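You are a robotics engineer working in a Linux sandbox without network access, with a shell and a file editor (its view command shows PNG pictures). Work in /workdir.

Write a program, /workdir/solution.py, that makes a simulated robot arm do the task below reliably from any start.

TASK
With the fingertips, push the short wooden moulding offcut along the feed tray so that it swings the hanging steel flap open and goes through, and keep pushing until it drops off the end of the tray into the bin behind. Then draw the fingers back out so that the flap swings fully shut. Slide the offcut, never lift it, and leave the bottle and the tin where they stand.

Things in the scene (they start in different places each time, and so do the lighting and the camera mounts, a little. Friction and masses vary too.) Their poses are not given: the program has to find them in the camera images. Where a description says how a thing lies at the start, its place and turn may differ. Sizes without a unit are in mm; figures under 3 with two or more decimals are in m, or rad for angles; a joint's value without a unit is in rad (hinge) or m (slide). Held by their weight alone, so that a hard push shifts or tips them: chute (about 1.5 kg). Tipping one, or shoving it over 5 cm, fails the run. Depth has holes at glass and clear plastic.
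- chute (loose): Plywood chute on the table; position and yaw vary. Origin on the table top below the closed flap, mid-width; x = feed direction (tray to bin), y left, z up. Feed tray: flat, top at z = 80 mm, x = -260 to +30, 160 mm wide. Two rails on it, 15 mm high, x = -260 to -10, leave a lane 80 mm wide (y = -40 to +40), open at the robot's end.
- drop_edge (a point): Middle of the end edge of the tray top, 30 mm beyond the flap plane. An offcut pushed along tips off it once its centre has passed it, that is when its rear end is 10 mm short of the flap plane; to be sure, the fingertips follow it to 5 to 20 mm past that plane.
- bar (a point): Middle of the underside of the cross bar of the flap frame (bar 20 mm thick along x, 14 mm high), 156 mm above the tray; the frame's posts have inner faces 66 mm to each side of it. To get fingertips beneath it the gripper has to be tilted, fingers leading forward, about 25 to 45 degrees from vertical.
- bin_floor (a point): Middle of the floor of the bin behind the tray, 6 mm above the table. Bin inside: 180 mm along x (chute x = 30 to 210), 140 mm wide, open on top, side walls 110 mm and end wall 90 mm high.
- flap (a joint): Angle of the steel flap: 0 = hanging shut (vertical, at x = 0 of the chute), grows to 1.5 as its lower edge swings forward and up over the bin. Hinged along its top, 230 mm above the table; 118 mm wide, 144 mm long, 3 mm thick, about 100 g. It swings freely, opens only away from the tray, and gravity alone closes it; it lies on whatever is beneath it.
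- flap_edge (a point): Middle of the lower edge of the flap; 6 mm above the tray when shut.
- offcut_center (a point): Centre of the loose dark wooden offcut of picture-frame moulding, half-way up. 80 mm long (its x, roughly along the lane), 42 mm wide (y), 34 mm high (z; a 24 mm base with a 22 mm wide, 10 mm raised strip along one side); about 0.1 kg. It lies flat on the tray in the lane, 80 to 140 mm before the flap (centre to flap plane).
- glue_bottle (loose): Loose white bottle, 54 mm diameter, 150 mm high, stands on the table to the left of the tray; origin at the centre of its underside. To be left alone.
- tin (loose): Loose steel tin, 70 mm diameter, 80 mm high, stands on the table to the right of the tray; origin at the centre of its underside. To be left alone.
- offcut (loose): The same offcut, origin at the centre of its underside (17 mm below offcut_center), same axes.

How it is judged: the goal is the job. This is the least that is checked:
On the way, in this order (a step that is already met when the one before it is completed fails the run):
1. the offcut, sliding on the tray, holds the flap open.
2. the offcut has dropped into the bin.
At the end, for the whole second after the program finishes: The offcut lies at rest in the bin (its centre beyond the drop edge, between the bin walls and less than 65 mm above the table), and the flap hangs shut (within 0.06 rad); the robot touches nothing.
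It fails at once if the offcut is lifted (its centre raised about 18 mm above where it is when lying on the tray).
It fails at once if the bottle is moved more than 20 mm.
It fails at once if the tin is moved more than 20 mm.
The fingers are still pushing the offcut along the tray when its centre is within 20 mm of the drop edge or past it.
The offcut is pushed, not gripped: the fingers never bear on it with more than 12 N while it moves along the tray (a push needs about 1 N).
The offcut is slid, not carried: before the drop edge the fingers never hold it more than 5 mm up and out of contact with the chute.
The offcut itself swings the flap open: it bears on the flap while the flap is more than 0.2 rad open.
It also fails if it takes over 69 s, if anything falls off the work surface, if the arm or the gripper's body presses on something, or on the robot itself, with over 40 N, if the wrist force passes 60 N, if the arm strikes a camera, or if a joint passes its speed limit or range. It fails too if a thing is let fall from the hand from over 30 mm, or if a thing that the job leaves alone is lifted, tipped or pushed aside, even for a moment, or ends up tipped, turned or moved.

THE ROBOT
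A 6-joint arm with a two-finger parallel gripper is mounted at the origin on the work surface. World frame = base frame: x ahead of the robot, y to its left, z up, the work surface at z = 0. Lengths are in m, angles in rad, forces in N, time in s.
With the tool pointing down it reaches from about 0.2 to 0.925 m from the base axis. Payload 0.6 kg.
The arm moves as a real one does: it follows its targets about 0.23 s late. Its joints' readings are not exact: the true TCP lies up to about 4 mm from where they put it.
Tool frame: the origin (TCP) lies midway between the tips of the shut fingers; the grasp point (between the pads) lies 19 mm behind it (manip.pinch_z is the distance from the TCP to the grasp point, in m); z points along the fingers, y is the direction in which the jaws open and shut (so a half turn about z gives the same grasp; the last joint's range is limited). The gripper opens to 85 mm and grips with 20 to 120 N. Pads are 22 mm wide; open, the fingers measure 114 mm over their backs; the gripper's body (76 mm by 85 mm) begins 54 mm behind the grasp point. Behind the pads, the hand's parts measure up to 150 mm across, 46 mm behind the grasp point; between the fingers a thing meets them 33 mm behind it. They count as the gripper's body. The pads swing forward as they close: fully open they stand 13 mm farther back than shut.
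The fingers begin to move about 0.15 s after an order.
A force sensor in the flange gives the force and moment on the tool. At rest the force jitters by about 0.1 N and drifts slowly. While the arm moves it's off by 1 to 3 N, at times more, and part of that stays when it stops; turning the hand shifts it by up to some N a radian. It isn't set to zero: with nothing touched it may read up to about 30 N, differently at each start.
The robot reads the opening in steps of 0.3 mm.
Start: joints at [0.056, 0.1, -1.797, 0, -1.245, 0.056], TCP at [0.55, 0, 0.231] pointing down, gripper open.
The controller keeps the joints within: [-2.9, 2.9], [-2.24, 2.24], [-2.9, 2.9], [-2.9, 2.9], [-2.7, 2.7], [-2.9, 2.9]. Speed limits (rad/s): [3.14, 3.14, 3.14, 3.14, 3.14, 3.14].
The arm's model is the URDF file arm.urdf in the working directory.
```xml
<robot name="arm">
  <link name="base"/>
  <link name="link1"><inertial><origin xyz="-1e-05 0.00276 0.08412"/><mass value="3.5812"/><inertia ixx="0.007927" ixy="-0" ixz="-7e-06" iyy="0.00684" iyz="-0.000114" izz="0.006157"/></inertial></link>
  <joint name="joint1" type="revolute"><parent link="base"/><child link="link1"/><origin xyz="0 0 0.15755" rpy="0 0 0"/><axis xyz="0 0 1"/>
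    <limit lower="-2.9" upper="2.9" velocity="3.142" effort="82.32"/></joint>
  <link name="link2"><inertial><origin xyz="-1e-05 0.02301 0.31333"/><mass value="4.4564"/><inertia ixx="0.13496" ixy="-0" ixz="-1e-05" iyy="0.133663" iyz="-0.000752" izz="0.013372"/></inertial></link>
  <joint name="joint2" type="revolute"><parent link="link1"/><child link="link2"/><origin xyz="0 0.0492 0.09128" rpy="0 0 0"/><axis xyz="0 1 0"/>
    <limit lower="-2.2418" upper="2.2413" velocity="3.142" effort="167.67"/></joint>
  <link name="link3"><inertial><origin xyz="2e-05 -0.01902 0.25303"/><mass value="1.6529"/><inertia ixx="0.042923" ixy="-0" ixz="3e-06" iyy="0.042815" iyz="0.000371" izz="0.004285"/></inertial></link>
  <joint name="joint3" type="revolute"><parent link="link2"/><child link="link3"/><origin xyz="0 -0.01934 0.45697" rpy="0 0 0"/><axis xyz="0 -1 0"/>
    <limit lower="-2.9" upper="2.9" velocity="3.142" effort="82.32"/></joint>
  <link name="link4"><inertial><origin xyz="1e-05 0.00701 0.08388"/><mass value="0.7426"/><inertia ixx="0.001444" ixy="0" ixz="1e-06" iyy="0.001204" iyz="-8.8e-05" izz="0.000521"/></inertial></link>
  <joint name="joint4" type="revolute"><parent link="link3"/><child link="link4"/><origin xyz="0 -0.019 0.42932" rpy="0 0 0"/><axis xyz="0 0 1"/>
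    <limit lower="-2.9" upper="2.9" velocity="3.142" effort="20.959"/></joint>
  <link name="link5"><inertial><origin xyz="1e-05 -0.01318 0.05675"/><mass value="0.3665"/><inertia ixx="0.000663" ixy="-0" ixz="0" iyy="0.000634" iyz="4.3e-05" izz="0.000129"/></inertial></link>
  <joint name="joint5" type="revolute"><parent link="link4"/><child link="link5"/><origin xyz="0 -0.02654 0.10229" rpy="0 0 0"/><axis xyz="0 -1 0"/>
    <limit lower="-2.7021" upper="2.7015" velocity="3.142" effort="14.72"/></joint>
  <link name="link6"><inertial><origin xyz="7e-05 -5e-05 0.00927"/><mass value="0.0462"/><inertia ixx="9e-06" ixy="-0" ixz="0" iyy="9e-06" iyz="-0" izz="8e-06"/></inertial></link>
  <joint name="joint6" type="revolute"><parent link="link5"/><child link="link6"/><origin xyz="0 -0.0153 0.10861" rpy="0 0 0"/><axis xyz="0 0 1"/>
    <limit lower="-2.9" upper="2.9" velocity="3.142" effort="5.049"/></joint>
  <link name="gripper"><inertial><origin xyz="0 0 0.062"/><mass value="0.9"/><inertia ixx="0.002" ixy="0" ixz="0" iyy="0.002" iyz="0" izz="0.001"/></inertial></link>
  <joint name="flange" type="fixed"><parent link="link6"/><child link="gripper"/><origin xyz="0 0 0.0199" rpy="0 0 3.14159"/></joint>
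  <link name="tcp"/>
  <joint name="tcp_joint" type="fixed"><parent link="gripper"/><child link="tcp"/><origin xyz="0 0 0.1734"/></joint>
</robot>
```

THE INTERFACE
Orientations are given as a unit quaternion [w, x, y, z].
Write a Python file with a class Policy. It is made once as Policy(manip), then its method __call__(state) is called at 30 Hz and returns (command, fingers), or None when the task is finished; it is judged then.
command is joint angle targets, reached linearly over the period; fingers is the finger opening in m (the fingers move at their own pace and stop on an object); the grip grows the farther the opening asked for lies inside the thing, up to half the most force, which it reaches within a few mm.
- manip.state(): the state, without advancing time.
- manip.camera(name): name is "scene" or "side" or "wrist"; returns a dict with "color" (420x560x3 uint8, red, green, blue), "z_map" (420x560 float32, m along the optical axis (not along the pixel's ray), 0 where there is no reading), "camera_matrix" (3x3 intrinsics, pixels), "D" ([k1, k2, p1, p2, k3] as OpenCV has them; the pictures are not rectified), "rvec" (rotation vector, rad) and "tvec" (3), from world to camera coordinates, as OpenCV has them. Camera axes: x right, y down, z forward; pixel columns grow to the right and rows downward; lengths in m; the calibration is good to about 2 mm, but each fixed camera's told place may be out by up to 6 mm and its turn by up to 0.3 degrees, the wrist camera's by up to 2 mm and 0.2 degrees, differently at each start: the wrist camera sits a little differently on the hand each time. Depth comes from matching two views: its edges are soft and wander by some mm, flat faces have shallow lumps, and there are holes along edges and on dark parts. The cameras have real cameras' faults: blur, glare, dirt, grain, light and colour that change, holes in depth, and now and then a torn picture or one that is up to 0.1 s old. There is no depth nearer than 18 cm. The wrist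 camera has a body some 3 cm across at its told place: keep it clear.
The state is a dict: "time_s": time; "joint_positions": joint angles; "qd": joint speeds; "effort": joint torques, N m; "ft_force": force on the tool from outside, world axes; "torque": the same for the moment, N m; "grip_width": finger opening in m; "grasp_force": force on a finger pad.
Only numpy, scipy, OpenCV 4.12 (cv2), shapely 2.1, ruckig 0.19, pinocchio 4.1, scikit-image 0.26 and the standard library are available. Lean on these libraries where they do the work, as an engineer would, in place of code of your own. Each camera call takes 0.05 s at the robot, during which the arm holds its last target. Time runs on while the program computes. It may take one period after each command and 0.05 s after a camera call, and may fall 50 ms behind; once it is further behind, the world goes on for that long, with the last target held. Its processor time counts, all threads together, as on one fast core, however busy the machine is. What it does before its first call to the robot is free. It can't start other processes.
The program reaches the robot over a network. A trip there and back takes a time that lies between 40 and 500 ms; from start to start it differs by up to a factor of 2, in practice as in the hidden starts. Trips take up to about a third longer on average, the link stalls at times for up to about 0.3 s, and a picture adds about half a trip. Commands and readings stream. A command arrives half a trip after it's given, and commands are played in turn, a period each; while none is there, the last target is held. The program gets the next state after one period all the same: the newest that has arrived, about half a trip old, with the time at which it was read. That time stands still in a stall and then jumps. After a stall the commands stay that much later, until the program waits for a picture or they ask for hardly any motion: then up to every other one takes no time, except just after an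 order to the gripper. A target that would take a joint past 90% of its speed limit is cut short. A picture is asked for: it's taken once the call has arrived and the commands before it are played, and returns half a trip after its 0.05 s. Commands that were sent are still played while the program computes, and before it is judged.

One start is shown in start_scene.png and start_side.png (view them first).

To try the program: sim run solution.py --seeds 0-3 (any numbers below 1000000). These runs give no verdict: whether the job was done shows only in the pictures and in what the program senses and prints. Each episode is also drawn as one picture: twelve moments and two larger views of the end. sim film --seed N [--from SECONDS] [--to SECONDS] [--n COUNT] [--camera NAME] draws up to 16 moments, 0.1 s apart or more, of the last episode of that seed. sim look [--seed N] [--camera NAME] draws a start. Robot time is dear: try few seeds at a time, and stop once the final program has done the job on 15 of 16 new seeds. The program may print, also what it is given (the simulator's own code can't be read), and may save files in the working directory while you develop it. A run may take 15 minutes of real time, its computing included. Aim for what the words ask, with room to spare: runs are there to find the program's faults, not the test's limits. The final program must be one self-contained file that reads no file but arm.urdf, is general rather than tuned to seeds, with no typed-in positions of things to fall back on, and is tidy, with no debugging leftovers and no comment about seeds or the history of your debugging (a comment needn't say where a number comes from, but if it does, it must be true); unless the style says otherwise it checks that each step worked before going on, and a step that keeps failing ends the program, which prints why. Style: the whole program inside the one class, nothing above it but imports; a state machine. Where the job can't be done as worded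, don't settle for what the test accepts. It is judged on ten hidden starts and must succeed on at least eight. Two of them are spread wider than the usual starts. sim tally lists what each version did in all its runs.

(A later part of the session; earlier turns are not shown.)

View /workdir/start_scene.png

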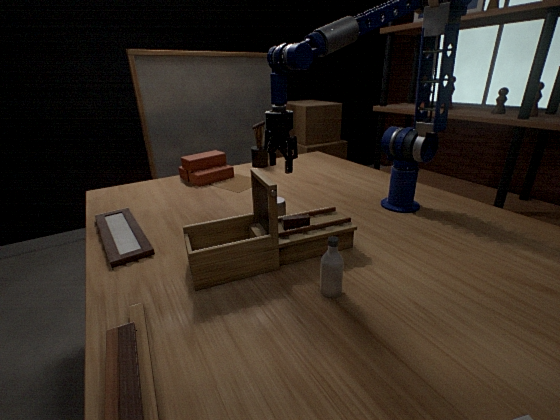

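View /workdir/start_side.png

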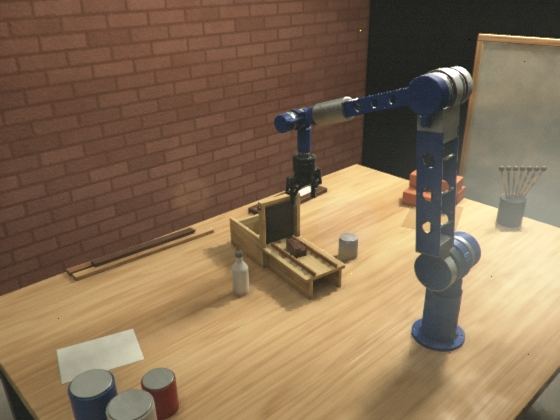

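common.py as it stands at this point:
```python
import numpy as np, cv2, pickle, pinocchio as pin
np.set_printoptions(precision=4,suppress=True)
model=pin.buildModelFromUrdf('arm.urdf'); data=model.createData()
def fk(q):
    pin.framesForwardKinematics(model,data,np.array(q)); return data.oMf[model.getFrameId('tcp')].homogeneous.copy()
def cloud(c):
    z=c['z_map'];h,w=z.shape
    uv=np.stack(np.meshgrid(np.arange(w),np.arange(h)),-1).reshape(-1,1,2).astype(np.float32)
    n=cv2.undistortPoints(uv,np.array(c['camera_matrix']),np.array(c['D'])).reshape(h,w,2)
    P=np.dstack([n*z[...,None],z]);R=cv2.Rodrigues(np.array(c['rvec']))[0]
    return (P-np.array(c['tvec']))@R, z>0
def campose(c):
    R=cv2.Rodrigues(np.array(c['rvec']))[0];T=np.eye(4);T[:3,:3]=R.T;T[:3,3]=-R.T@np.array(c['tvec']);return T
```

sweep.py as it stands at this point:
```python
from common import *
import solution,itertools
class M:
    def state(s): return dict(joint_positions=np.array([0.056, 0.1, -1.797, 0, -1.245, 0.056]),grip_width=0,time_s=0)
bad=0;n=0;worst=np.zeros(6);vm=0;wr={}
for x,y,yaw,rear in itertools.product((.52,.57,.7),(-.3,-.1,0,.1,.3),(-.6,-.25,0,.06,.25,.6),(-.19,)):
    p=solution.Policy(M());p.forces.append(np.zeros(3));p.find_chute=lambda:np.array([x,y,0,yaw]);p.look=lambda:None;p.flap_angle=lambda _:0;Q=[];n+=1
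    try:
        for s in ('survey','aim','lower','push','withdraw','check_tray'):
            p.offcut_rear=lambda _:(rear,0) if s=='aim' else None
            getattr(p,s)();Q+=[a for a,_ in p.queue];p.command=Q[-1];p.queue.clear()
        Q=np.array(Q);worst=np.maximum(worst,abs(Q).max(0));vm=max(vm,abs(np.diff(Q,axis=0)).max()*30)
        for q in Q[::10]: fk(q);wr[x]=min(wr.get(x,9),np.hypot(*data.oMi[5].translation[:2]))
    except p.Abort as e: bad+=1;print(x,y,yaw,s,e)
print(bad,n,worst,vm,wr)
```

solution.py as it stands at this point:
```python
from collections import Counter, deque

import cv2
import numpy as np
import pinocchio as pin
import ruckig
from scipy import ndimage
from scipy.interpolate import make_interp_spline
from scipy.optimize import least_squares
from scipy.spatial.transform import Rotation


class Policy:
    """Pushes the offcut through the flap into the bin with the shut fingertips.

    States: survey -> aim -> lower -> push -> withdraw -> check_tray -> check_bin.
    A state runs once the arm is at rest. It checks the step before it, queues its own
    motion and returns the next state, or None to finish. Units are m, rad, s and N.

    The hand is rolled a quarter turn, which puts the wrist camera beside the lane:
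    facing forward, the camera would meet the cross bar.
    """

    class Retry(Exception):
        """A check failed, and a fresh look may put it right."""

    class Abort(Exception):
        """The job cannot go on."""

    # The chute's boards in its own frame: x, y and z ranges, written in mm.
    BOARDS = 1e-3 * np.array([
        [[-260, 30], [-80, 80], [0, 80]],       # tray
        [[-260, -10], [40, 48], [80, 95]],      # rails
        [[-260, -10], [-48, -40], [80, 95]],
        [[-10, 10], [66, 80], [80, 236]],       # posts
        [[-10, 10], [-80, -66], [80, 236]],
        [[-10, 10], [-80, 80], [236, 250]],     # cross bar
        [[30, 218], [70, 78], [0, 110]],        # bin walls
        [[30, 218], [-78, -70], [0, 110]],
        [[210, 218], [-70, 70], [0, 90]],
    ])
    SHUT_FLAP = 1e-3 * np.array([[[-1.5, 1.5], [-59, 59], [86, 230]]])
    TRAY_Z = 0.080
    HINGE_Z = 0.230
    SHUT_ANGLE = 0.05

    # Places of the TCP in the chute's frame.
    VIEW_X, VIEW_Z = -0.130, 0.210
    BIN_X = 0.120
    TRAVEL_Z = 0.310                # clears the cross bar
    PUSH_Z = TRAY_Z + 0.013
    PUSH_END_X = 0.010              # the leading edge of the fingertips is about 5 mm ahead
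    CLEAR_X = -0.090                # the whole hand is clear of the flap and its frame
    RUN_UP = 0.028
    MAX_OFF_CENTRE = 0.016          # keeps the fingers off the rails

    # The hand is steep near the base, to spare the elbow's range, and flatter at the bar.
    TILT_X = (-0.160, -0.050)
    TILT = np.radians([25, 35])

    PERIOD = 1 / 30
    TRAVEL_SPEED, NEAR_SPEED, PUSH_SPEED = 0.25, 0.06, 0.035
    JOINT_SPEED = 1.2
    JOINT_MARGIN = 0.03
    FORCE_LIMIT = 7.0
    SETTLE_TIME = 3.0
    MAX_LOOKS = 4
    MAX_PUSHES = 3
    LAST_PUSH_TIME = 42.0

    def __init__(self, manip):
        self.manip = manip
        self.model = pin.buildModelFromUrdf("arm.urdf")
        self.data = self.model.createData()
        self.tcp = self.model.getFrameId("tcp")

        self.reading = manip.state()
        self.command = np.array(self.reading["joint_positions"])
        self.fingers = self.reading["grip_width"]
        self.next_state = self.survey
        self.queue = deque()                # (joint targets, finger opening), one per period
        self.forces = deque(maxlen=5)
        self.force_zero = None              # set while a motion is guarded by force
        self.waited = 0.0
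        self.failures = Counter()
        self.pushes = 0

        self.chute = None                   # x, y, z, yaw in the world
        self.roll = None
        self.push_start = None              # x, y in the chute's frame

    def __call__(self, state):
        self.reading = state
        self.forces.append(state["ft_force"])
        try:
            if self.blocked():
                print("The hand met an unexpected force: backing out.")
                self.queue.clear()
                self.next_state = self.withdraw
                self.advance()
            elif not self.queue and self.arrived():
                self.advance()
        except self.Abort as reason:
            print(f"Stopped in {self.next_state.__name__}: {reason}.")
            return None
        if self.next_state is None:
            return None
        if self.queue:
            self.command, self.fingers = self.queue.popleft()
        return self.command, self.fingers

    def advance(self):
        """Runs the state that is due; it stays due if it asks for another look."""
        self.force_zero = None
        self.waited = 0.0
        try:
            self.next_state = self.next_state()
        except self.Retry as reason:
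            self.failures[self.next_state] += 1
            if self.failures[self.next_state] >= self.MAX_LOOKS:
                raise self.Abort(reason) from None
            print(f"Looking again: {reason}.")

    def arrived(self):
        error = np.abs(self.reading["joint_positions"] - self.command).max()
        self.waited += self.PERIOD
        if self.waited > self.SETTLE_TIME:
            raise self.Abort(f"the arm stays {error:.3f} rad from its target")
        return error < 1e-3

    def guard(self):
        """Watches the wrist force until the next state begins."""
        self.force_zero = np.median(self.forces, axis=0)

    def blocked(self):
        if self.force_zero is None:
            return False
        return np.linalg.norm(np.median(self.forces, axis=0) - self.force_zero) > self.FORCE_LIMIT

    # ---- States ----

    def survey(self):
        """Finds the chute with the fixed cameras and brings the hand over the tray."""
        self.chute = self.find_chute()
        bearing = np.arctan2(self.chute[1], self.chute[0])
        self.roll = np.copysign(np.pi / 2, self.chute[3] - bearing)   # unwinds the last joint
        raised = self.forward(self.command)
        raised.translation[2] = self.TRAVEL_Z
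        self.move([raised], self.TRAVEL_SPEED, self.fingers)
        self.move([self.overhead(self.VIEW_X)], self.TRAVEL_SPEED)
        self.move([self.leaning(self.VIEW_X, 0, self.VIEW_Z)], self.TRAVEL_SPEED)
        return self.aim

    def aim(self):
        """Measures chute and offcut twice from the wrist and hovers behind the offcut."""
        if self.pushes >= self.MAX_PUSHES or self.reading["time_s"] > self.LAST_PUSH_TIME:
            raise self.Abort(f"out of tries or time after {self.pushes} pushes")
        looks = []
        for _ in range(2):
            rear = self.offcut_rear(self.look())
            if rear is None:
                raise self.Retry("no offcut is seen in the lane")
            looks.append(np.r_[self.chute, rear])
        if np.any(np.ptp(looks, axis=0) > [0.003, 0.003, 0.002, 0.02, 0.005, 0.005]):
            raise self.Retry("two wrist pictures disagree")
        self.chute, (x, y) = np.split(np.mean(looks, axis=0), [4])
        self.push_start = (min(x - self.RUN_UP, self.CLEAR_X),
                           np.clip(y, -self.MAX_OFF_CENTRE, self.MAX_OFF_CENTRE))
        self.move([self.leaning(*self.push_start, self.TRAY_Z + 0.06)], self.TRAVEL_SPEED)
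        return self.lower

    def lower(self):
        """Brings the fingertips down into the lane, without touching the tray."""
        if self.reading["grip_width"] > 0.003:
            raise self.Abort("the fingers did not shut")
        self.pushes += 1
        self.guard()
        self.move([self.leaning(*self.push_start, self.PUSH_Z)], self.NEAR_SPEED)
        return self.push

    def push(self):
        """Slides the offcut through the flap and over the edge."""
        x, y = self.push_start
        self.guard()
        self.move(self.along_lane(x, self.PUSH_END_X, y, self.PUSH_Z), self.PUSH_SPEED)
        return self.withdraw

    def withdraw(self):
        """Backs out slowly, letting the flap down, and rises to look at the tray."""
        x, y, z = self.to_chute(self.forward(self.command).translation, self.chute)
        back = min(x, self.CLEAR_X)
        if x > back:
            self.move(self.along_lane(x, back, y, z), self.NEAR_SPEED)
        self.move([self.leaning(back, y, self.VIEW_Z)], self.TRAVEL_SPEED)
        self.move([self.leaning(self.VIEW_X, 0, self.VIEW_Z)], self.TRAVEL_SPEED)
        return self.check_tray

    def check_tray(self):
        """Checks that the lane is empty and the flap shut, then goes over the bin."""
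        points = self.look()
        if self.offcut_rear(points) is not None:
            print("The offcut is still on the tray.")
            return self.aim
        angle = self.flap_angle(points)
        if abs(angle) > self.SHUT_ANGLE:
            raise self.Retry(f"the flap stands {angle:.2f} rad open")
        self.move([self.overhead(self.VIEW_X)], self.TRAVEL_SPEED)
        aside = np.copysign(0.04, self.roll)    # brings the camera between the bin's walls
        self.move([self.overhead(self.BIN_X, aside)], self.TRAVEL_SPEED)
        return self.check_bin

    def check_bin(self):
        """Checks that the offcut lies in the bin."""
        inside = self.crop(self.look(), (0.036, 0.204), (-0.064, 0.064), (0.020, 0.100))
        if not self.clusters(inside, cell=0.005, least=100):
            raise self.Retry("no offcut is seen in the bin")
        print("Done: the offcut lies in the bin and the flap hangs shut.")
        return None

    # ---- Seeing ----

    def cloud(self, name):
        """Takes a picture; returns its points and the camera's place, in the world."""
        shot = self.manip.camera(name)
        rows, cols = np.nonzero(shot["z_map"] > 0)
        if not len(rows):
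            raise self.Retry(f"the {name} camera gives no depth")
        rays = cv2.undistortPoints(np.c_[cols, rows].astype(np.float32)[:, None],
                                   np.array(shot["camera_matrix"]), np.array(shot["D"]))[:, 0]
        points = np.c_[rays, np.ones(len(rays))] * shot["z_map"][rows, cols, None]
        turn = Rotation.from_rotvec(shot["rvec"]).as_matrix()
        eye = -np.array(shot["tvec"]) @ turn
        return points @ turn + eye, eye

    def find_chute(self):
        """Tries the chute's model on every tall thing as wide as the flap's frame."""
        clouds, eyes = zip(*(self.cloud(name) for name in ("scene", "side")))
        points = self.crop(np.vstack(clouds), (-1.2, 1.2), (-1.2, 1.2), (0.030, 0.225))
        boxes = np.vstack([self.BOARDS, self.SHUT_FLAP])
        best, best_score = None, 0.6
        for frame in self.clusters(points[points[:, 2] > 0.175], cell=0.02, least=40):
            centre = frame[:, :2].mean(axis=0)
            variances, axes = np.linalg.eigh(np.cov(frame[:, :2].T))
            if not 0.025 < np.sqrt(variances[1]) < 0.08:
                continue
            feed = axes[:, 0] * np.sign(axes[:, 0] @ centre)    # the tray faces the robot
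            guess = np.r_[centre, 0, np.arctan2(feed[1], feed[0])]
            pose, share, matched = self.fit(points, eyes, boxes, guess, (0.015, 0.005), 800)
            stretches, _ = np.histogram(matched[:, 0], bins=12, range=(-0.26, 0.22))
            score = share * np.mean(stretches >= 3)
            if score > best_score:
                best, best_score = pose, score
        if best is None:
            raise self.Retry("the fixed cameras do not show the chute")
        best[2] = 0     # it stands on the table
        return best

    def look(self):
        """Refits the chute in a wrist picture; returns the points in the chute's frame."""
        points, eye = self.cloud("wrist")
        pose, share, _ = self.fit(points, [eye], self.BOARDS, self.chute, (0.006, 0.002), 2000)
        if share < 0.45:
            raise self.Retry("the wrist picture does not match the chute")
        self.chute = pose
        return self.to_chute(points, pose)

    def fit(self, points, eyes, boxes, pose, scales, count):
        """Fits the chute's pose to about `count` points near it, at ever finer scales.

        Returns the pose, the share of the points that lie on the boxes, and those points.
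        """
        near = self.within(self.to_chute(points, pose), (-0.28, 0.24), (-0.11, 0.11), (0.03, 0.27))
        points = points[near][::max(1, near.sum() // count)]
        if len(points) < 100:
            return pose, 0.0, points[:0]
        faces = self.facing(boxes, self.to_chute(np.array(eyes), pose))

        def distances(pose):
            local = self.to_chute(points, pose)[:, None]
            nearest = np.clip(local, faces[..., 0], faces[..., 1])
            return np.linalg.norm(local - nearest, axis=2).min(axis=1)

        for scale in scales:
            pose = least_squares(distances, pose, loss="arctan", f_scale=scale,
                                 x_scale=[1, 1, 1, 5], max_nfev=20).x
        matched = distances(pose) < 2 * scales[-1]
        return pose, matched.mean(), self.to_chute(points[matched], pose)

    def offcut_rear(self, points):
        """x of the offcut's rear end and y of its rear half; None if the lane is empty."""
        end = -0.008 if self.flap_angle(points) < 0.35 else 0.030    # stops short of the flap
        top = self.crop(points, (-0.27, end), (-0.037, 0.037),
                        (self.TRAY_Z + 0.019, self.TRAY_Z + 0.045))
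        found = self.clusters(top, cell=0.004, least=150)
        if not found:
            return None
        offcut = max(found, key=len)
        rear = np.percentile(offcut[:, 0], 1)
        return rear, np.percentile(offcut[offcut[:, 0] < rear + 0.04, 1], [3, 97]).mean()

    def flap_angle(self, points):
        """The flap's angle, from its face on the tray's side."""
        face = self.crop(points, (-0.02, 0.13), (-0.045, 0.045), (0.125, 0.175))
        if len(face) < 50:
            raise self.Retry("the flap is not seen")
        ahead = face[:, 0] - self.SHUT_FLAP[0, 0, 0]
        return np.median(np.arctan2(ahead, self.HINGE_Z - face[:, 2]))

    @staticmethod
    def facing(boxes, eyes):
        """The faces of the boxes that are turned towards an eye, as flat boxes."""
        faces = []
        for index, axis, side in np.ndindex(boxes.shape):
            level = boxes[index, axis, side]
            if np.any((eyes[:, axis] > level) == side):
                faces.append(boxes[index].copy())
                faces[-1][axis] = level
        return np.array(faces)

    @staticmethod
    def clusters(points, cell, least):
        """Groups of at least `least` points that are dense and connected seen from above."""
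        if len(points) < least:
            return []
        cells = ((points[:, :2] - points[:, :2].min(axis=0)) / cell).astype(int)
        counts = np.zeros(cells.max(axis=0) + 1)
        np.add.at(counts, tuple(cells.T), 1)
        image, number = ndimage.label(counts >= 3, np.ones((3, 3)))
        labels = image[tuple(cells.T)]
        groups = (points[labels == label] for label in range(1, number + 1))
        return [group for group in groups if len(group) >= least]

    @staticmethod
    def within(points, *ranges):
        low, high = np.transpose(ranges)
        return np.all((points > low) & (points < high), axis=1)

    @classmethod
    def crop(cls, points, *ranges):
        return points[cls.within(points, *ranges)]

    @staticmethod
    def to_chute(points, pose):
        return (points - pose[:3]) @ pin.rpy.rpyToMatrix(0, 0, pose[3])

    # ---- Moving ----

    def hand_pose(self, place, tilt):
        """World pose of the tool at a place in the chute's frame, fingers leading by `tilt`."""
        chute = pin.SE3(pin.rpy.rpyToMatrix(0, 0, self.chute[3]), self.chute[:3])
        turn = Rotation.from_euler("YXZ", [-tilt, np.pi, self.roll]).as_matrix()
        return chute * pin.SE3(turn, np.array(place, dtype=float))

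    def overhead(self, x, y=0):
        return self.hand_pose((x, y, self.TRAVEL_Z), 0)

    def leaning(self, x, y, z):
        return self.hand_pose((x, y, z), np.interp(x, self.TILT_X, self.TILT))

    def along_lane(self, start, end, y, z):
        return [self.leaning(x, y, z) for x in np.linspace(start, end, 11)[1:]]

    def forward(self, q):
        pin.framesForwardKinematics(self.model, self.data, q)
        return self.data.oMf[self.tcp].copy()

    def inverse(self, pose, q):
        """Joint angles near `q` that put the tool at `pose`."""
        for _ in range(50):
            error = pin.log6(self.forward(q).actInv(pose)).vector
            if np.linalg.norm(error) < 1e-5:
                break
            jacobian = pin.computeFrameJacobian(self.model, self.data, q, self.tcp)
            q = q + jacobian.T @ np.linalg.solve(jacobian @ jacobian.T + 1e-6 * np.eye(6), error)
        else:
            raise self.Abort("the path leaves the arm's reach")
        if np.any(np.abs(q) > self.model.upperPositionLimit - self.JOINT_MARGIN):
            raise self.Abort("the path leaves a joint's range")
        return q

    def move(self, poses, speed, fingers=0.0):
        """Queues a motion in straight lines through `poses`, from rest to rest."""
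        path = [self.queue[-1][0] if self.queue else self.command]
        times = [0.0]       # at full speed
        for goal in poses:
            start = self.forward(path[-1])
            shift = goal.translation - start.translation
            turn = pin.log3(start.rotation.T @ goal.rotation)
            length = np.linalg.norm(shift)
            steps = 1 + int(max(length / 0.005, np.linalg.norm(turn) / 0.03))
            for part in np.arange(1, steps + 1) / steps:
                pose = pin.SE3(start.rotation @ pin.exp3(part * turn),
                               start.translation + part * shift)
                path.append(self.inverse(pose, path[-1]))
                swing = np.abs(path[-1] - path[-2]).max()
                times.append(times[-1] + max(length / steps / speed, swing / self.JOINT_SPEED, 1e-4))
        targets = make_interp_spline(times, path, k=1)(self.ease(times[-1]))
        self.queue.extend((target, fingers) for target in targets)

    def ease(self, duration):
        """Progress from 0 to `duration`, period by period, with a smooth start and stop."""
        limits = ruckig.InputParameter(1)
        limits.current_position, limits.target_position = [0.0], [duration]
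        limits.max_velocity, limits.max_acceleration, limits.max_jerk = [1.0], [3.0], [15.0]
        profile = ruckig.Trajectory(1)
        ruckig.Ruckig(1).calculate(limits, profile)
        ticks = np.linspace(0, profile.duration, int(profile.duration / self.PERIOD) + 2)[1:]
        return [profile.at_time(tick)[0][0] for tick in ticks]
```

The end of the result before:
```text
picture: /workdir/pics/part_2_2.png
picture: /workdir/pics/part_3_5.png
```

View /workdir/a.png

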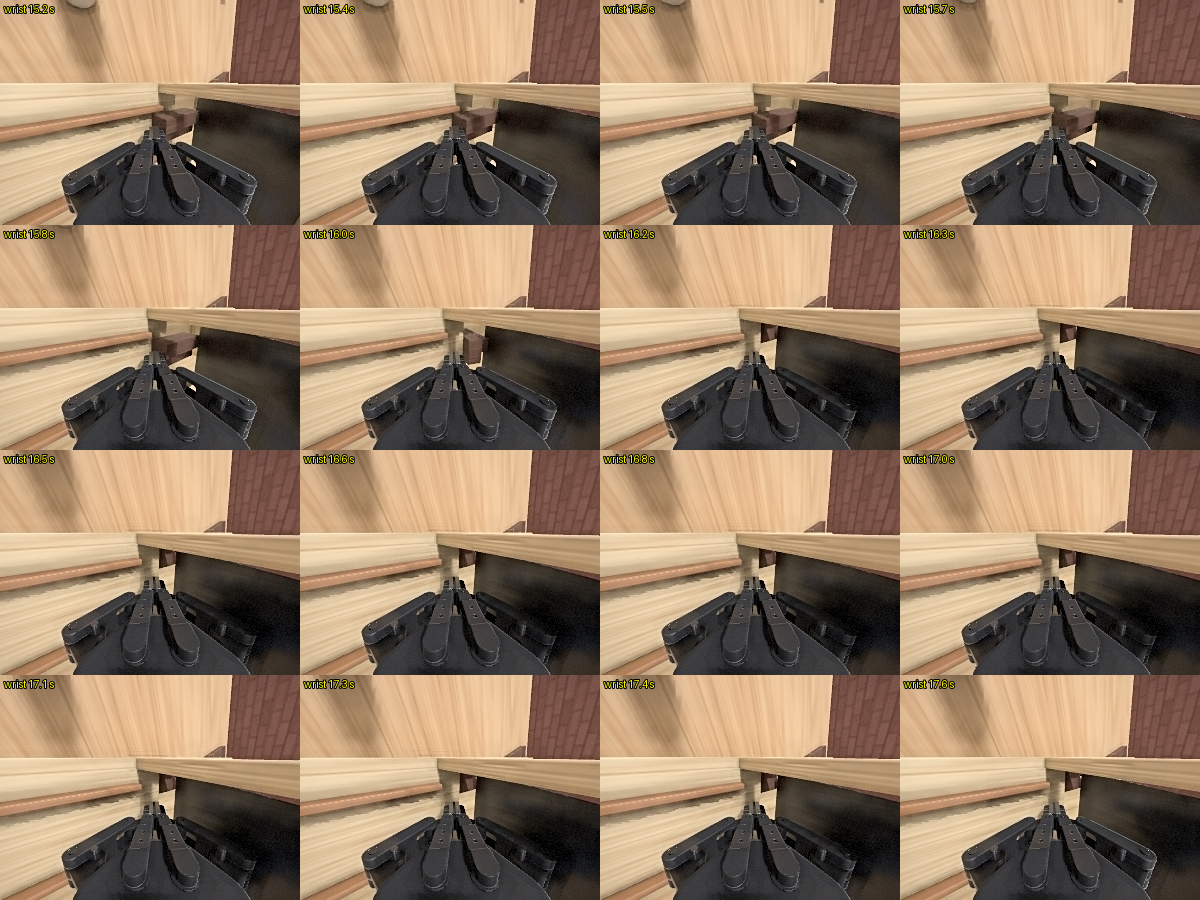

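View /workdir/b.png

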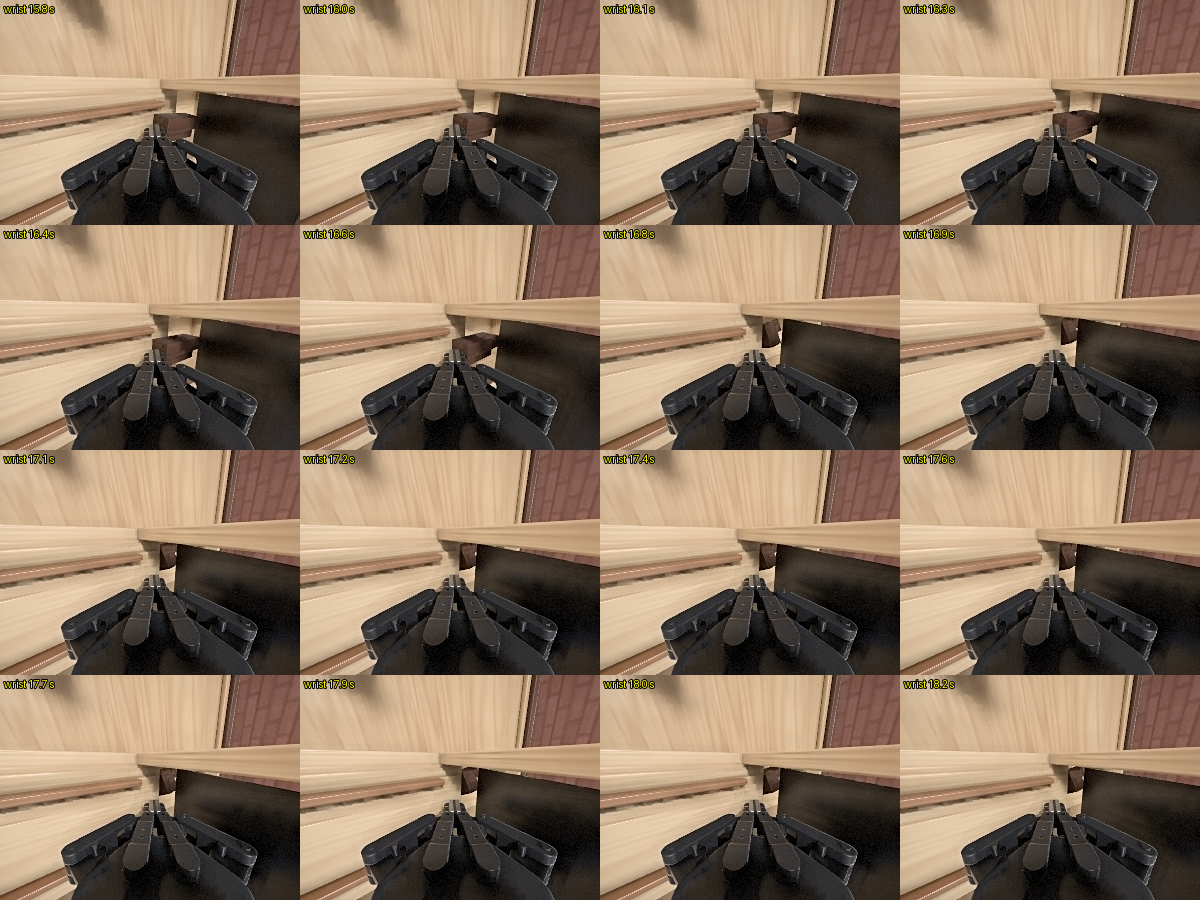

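```bash
cd /workdir; sim film --seed 5 --from 10 --to 16.6 --n 12 --camera wrist | tee o; cp $(awk '{print $2}' o) a.png
sed 's/^class Policy:/class Base:/' solution.py > dbg2.py; cat >> dbg2.py <<'E'

import pickle
class Policy(Base):
    log=[];n=0
    def snap(self):
        self.log.append((self.manip.camera('wrist'),self.chute.copy()));pickle.dump(self.log,open('data/k_%d.pkl'%(self.chute[1]>0),'wb'))
    def check_tray(self):
        print(self.reading['time_s'],'flap',self.flap_angle(self.look()));self.snap()
        self.move([self.overhead(self.VIEW_X)], .25);self.move([self.overhead(.15, np.copysign(0.05, self.roll))], .25)
        return self.b
    def b(self):
        self.snap();self.n+=1
        if self.n==2: return None
        self.move([self.overhead(self.VIEW_X)], .25);self.move([self.leaning(-.13,0,.21)], .25);self.move([self.leaning(-.1,0,self.PUSH_Z)], .1)
        self.move(self.along_lane(-.1,.028,0,self.PUSH_Z),.035)
        return self.c
    def c(self):
        self.snap();return self.withdraw
E
sim run dbg2.py --seeds 2;sim run dbg2.py --seeds 5
cat > v4.py <<'E'
from common import *
import glob,solution
P_=solution.Policy;rows=[]
for f in sorted(glob.glob('data/k_*')):
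    r=[]
    for c,ch in pickle.load(open(f,'rb')):
        P,ok=cloud(c);L=P_.to_chute(P[ok],ch);L=P_.crop(L,(0,.16),(-.08,.08),(0,.105));L=L[np.argsort(L[:,2])]
        im=np.zeros((400,400),np.uint8)
        for x,y,z in L: cv2.circle(im,(int(x*2500),int(200-y*2500)),2,int(z*2400),-1)
        col=(255*(c['color'][110:310,200:400,::-1]/255)**.6).astype(np.uint8)
        r.append(np.vstack([cv2.resize(col,(400,400),interpolation=cv2.INTER_CUBIC),cv2.applyColorMap(im,cv2.COLORMAP_TURBO)]))
    rows.append(np.hstack(r))
cv2.imwrite('b.png',np.vstack(rows))
E
python3 v4.py
```

View /workdir/a.png

View /workdir/b.png

```text
picture: /workdir/pics/part_4_5.png
seed 2: ran (47.4 s, 0.9 s of it while the program computed)
  peaks (forces smoothed over 0.04 s; joint_speed as a share of its limit): {'wrist_N': 1.75, 'joint_speed': 0.35}
  printed:
    21.2917 flap 0.3681004655919853
    40.9667 flap -0.003916289900749109
seed 2 drawn, picture: /workdir/pics/film_15_2.png
1 run
seed 5: ran (46.69 s, 1.16 s of it while the program computed)
  peaks (forces smoothed over 0.04 s; joint_speed as a share of its limit): {'wrist_N': 1.43, 'joint_speed': 0.33}
  printed:
    21.7917 flap 0.3645300174691456
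    40.8083 flap -0.0034533237266823206
seed 5 drawn, picture: /workdir/pics/film_16_5.png
1 run
```

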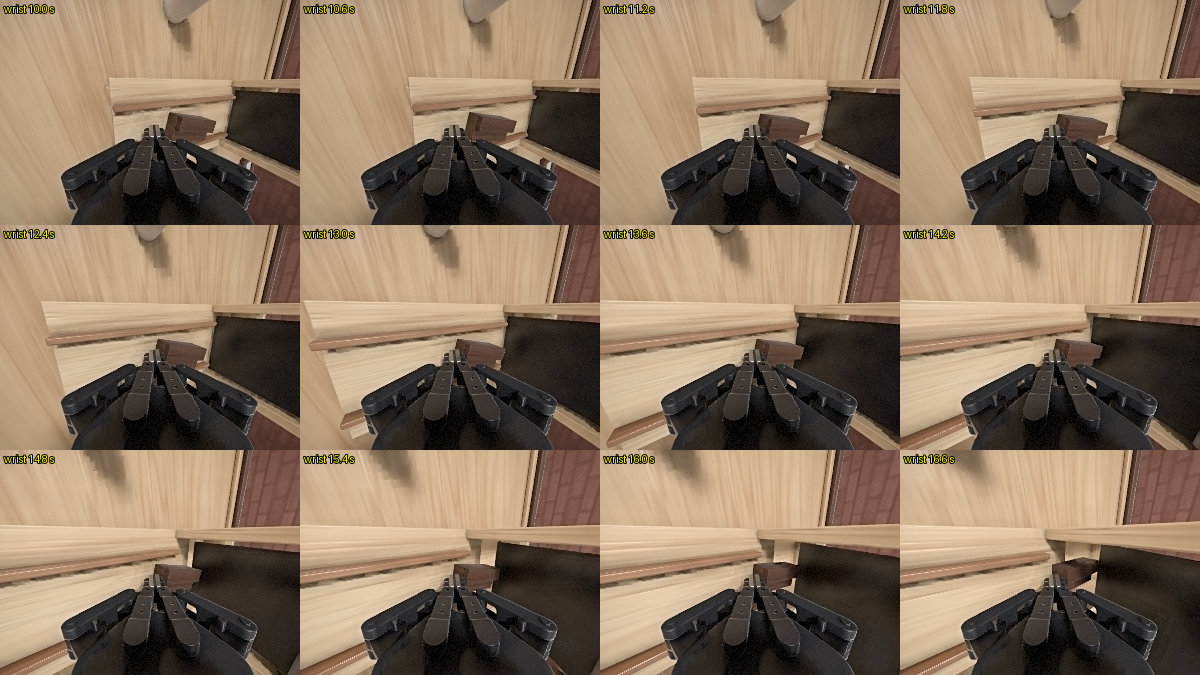

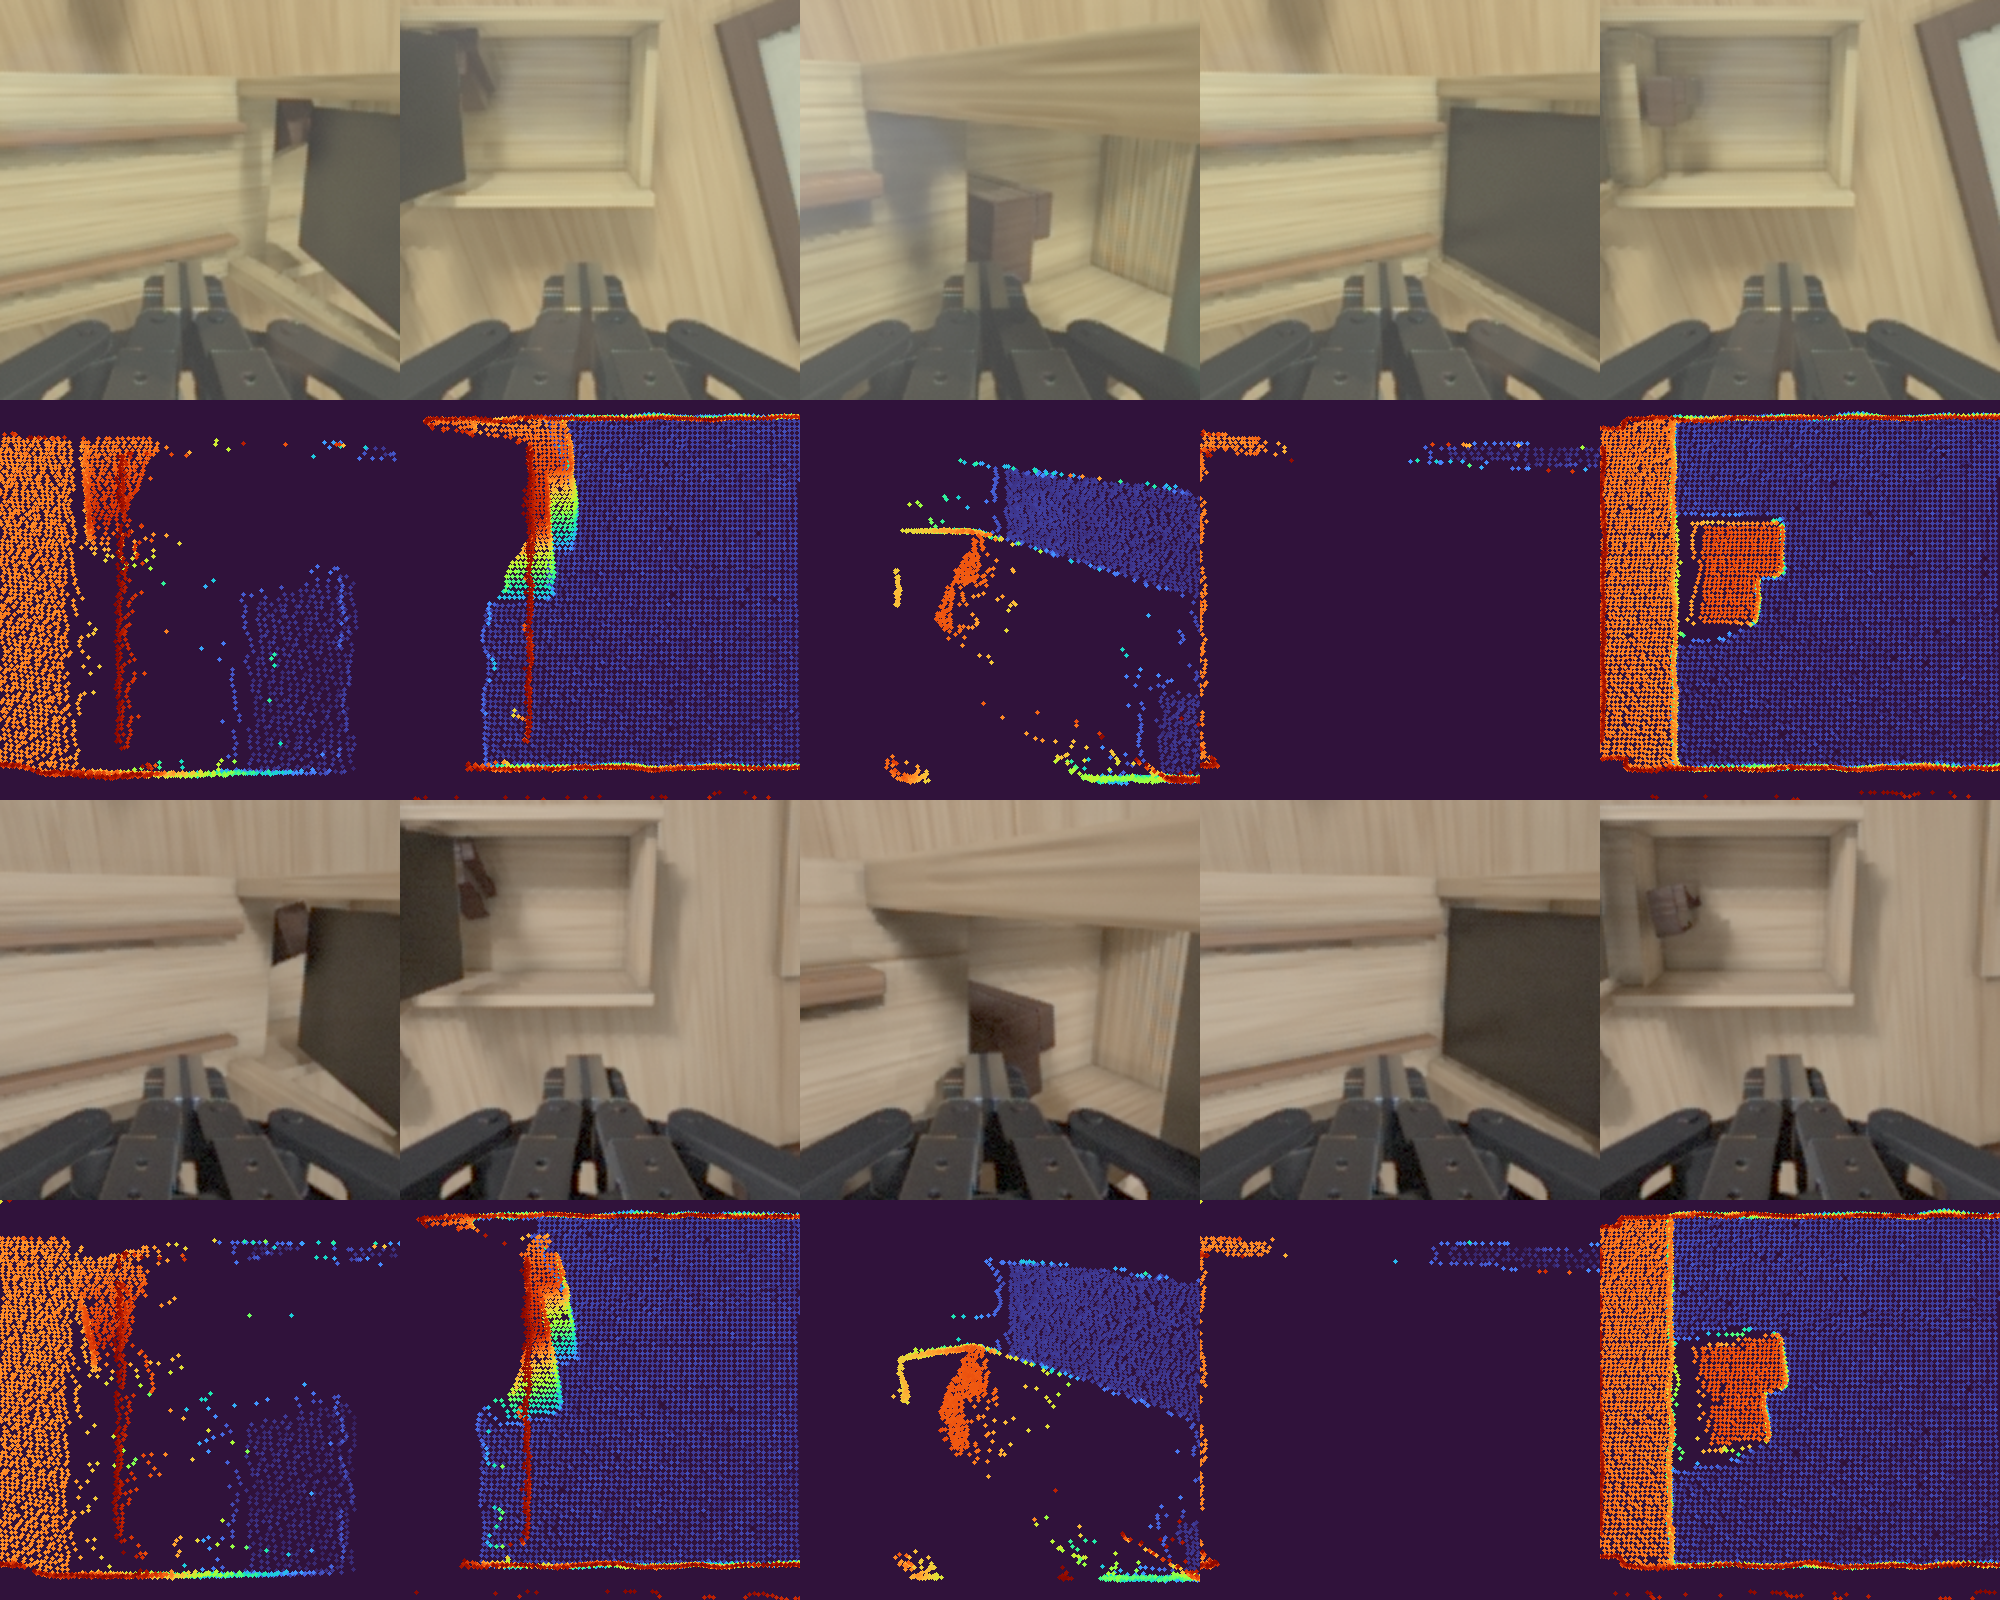

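```bash
cd /workdir; mk(){ sed 's/^class Policy:/class Base:/' solution.py > dbg3.py; cat >> dbg3.py <<E

class Policy(Base):
    TILT=np.radians([$1,$1]); PUSH_Z=0.080+$2; PUSH_END_X=-0.125
    def offcut_rear(self,points):
        top=self.crop(points,(-.27,-.008),(-.039,.039),(.101,.125));o=max(self.clusters(top,.004,150),key=len)
        c,s,a=cv2.minAreaRect(o[:,:2].astype(np.float32)*1000);print('offcut',np.round(c,1),np.round(s,1),round((a+45)%90-45,1))
        return super().offcut_rear(points)
    def withdraw(self):
        self.move([self.leaning(-.145,self.push_start[1],self.PUSH_Z)],.06);return super().withdraw
    def check_tray(self):
        print(self.push_start);self.offcut_rear(self.look())
E
echo "== $1 $2"; sim run dbg3.py --seeds 5 | grep -v -e drawn -e printed; }; mk 25 0.013; mk 35 0.013; mk 35 0.010
```

```text
== 25 0.013
seed 5: ran (18.55 s, 1.17 s of it while the program computed)
  peaks (forces smoothed over 0.04 s; joint_speed as a share of its limit): {'wrist_N': 0.59, 'joint_speed': 0.31}
    offcut [-137.5   -1.4] [42.5 81.2] -13.2
    offcut [-137.    -1.4] [42.5 81.7] -12.5
    (np.float64(-0.20604341723207367), np.float64(0.004305938168170994))
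    offcut [-79.6  -2.8] [42.2 80.9] -15.3
1 run
== 35 0.013
seed 5: ran (18.85 s, 1.23 s of it while the program computed)
  peaks (forces smoothed over 0.04 s; joint_speed as a share of its limit): {'wrist_N': 0.58, 'joint_speed': 0.33}
    offcut [-136.5   -1.2] [42.  83.3] -13.3
    offcut [-136.    -1.4] [42.5 84.5] -13.4
    (np.float64(-0.20674538000813972), np.float64(0.004515936224433771))
    offcut [-80.7   0.6] [42.  81.1] -11.1
1 run
== 35 0.010
seed 5: ran (18.77 s, 1.12 s of it while the program computed)
  peaks (forces smoothed over 0.04 s; joint_speed as a share of its limit): {'wrist_N': 0.59, 'joint_speed': 0.33}
    offcut [-136.5   -1.2] [42.  83.3] -13.3
    offcut [-136.    -1.4] [42.5 84.5] -13.4
    (np.float64(-0.20674538000813972), np.float64(0.004515936224433771))
    offcut [-80.8  -1.2] [42.1 80.7] -12.4
1 run
```

```bash
cd /workdir; cat > ed.py <<'E'
s=open('solution.py').read()
def rep(a,b):
    global s
    assert s.count(a)==1,a
    s=s.replace(a,b)
def between(a,b,new):
    global s
    i=s.index(a);j=s.index(b,i);s=s[:i]+new+s[j:]
rep("from collections import Counter, deque\n","from collections import Counter, deque\nfrom typing import NamedTuple\n")
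between('    """Pushes the offcut through','    class Retry','''    """Pushes the offcut through the flap into the bin with the fingertips.

    States: survey -> aim -> lower -> push -> withdraw -> check_tray -> check_bin.
    check_tray leads back to aim if the offcut is still on the tray, and to aim_at_flap
    (then lower, push, ...) if the flap has caught on the fallen offcut.
    A state runs once the arm is at rest. It checks the step before it, queues its own
    motion and returns the next state, or None to finish. Units are m, rad, s and N.

    Facing forward, the wrist camera would meet the cross bar. So the hand is rolled a half
    turn to push (camera behind) and a quarter turn otherwise (camera beside the lane).
    """

    class Stroke(NamedTuple):
        """One pass of the fingertips along the lane; places are x, y in the chute's frame."""
        start: tuple
        end: tuple
        roll: float
        opening: float
        bank: float = 0.0       # sideways lean of the hand

''')
rep('''    PUSH_END_X = 0.010              # the leading edge of the fingertips is about 5 mm ahead
''','''    PUSH_END_X = 0.008              # the fingertips' leading edge is up to 9 mm ahead
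    LIFT_END_X = 0.028              # the leading finger holds the flap above the fallen offcut
''')
rep('''    MAX_OFF_CENTRE = 0.016          # keeps the fingers off the rails
''','''    MAX_Y_AT_RAILS = 0.013
    MAX_Y_AT_POSTS = 0.005

    # Two fingertips a little apart square the offcut up, so that it does not land on a corner.
    PUSH_OPENING = 0.018
''')
rep("    JOINT_MARGIN = 0.03\n","    JOINT_MARGIN = 0.03\n    BANKS = np.radians(np.arange(0, 8, 0.5))\n")
rep("    SETTLE_TIME = 3.0\n","    DWELL_TIME = 0.5\n    SETTLE_TIME = 4.0\n")
s=s.replace("MAX_PUSHES","MAX_STROKES").replace("LAST_PUSH_TIME","LAST_STROKE_TIME").replace("self.pushes = 0","self.strokes = 0")
between("        self.roll = None","\n    def __call__",'''        self.side = 0                       # +1 or -1: the way in which the hand is rolled
        self.stroke = None
''')
between("        bearing = np.arctan2","    def check_bin",'''        unrolled = self.inverse(self.hand_pose((0, 0, self.TRAVEL_Z), 0, 0), self.command)
        self.side = -np.copysign(1, unrolled[5])    # where the last joint has more room
        raised = self.forward(self.command)
        raised.translation[2] = self.TRAVEL_Z
        self.move([raised], self.TRAVEL_SPEED, self.fingers)
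        self.move([self.overhead(self.VIEW_X)], self.TRAVEL_SPEED)
        self.move([self.tray_view()], self.TRAVEL_SPEED)
        return self.aim

    def aim(self):
        """Measures chute and offcut twice from the wrist and hovers behind the offcut."""
        looks = []
        for _ in range(2):
            rear = self.offcut_rear(self.look())
            if rear is None:
                raise self.Retry("no offcut is seen in the lane")
            looks.append(np.r_[self.chute, rear])
        if np.any(np.ptp(looks, axis=0) > [0.003, 0.003, 0.002, 0.02, 0.005, 0.005]):
            raise self.Retry("two wrist pictures disagree")
        self.chute, (x, y) = np.split(np.mean(looks, axis=0), [4])
        start = (min(x - self.RUN_UP, self.CLEAR_X),
                 np.clip(y, -self.MAX_Y_AT_RAILS, self.MAX_Y_AT_RAILS))
        end = (self.PUSH_END_X, np.clip(y, -self.MAX_Y_AT_POSTS, self.MAX_Y_AT_POSTS))
        self.hover(self.banked(self.Stroke(start, end, self.side * np.pi, self.PUSH_OPENING)))
        return self.lower

    def aim_at_flap(self):
        """Hovers for a stroke that lifts the flap and lets the offcut settle beneath it."""
        self.hover(self.Stroke((self.CLEAR_X, 0), (self.LIFT_END_X, 0), self.side * np.pi / 2, 0.0))
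        return self.lower

    def lower(self):
        """Brings the fingertips down into the lane, without touching the tray."""
        stroke = self.stroke
        if abs(self.reading["grip_width"] - stroke.opening) > 0.004:
            raise self.Abort("the fingers did not reach their opening")
        self.guard()
        self.move([self.in_lane(stroke, stroke.start[0], self.PUSH_Z)],
                  self.NEAR_SPEED, stroke.opening)
        return self.push

    def push(self):
        """Runs the stroke through the flap and waits there for the offcut to settle."""
        stroke = self.stroke
        self.guard()
        self.move(self.along_lane(stroke, stroke.start[0], stroke.end[0], self.PUSH_Z),
                  self.PUSH_SPEED, stroke.opening)
        self.queue.extend([self.queue[-1]] * round(self.DWELL_TIME / self.PERIOD))
        return self.withdraw

    def withdraw(self):
        """Backs out slowly, letting the flap down, and rises to look at the tray."""
        stroke = self.stroke
        x, _, z = self.to_chute(self.forward(self.command).translation, self.chute)
        back = min(x - 0.005, self.CLEAR_X)
        self.move(self.along_lane(stroke, x, back, z), self.NEAR_SPEED, stroke.opening)
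        self.move([self.in_lane(stroke, back, self.VIEW_Z)], self.TRAVEL_SPEED, stroke.opening)
        self.move([self.tray_view()], self.TRAVEL_SPEED)
        return self.check_tray

    def check_tray(self):
        """Checks that the lane is empty and the flap shut, then goes over the bin."""
        points = self.look()
        if self.offcut_rear(points) is not None:
            print("The offcut is still on the tray.")
            return self.aim
        angle = self.flap_angle(points)
        if angle > self.SHUT_ANGLE:
            print(f"The flap stands {angle:.2f} rad open.")
            return self.aim_at_flap
        self.move([self.overhead(self.VIEW_X)], self.TRAVEL_SPEED)
        aside = 0.04 * self.side    # brings the camera between the bin's walls
        self.move([self.overhead(self.BIN_X, aside)], self.TRAVEL_SPEED)
        return self.check_bin

''')
between("    def hand_pose","    def forward",'''    def hand_pose(self, place, tilt, roll, bank=0.0):
        """World pose of the tool at a place in the chute's frame, fingers leading by `tilt`."""
        chute = pin.SE3(pin.rpy.rpyToMatrix(0, 0, self.chute[3]), self.chute[:3])
        turn = Rotation.from_euler("XYZ", [bank + np.pi, tilt, roll]).as_matrix()
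        return chute * pin.SE3(turn, np.array(place, dtype=float))

    def overhead(self, x, y=0):
        return self.hand_pose((x, y, self.TRAVEL_Z), 0, self.side * np.pi / 2)

    def tray_view(self):
        return self.hand_pose((self.VIEW_X, 0, self.VIEW_Z), self.TILT[0], self.side * np.pi / 2)

    def in_lane(self, stroke, x, z):
        y = np.interp(x, *zip(stroke.start, stroke.end))
        tilt = np.interp(x, self.TILT_X, self.TILT)
        return self.hand_pose((x, y, z), tilt, stroke.roll, stroke.bank)

    def along_lane(self, stroke, start, end, z):
        return [self.in_lane(stroke, x, z) for x in np.linspace(start, end, 11)[1:]]

    def banked(self, stroke):
        """The stroke with the least sideways lean that keeps all joints well in range."""
        corners = [(stroke.start[0], self.HOVER_Z), (stroke.start[0], self.PUSH_Z),
                   (self.CLEAR_X, self.PUSH_Z), (stroke.end[0], self.PUSH_Z),
                   (self.CLEAR_X, self.VIEW_Z), (stroke.start[0], self.VIEW_Z)]
        for bank in self.BANKS:
            stroke = stroke._replace(bank=self.side * bank)
            joints = [self.inverse(self.in_lane(stroke, x, z), self.command) for x, z in corners]
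            if self.in_range(joints, 2 * self.JOINT_MARGIN):
                return stroke
        raise self.Abort("no way of holding the hand keeps the joints in range")

    def hover(self, stroke):
        """Adopts a stroke and goes to above its start."""
        if self.strokes >= self.MAX_STROKES or self.reading["time_s"] > self.LAST_STROKE_TIME:
            raise self.Abort(f"out of tries or time after {self.strokes} strokes")
        self.strokes += 1
        self.stroke = stroke
        self.move([self.in_lane(stroke, stroke.start[0], self.HOVER_Z)],
                  self.TRAVEL_SPEED, stroke.opening)

    def in_range(self, joints, margin):
        return np.all(np.abs(joints) < self.model.upperPositionLimit - margin)

''')
rep("    PUSH_Z = TRAY_Z","    HOVER_Z = TRAY_Z + 0.060\n    PUSH_Z = TRAY_Z")
between("                break\n            jacobian","    def move(",'''                return q
            jacobian = pin.computeFrameJacobian(self.model, self.data, q, self.tcp)
            step = jacobian.T @ np.linalg.solve(jacobian @ jacobian.T + 1e-6 * np.eye(6), error)
            q = q + step * min(1, 0.2 / np.abs(step).max())
        raise self.Abort("the path leaves the arm's reach")

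''')
rep('''                swing = np.abs(path[-1] - path[-2]).max()
                times.append(times[-1] + max(length / steps / speed, swing / self.JOINT_SPEED, 1e-4))
''','''                swing_time = np.abs(path[-1] - path[-2]).max() / self.JOINT_SPEED
                times.append(times[-1] + max(length / steps / speed, swing_time, 1e-4))
        if not self.in_range(path, self.JOINT_MARGIN):
            raise self.Abort("the path leaves a joint's range")
''')
open('solution.py','w').write(s)
E
python3 ed.py
sed -i 's/(-.6,-.25,0,.06,.25,.6),(-.19,)/(-.6,-.25,-.12,0,.03,.05,.06,.08,.22,.6),(-.21,-.11)/; s/Q=np.array(Q);/Q=np.array(Q);wr["bank"]=max(wr.get("bank",0),abs(p.stroke.bank));/; s/(rear,0)/(rear,np.random.uniform(-.015,.015))/' sweep.py; python3 sweep.py
cat > tail.txt <<'E'

class Policy(Base):
    pk=0
    def blocked(self):
        if self.force_zero is not None: self.pk=max(self.pk,np.linalg.norm(np.median(self.forces,axis=0)-self.force_zero))
        return super().blocked()
    def withdraw(self):
        print('%.1f'%self.reading['time_s'],'F %.1f'%self.pk,self.chute.round(3),np.round(np.hstack(self.stroke),3),self.reading['grip_width']);self.pk=0
        return super().withdraw()
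E
sed 's/^class Policy:/class Base:/' solution.py | cat - tail.txt > dbg.py
```

```text
Traceback (most recent call last):
  File "/workdir/sweep.py", line 11, in <module>
    getattr(p,s)();Q+=[a for a,_ in p.queue];p.command=Q[-1];p.queue.clear()
    ~~~~~~~~~~~~^^
  File "/workdir/solution.py", line 182, in aim
    raise self.Retry("two wrist pictures disagree")
solution.Policy.Retry: two wrist pictures disagree
```

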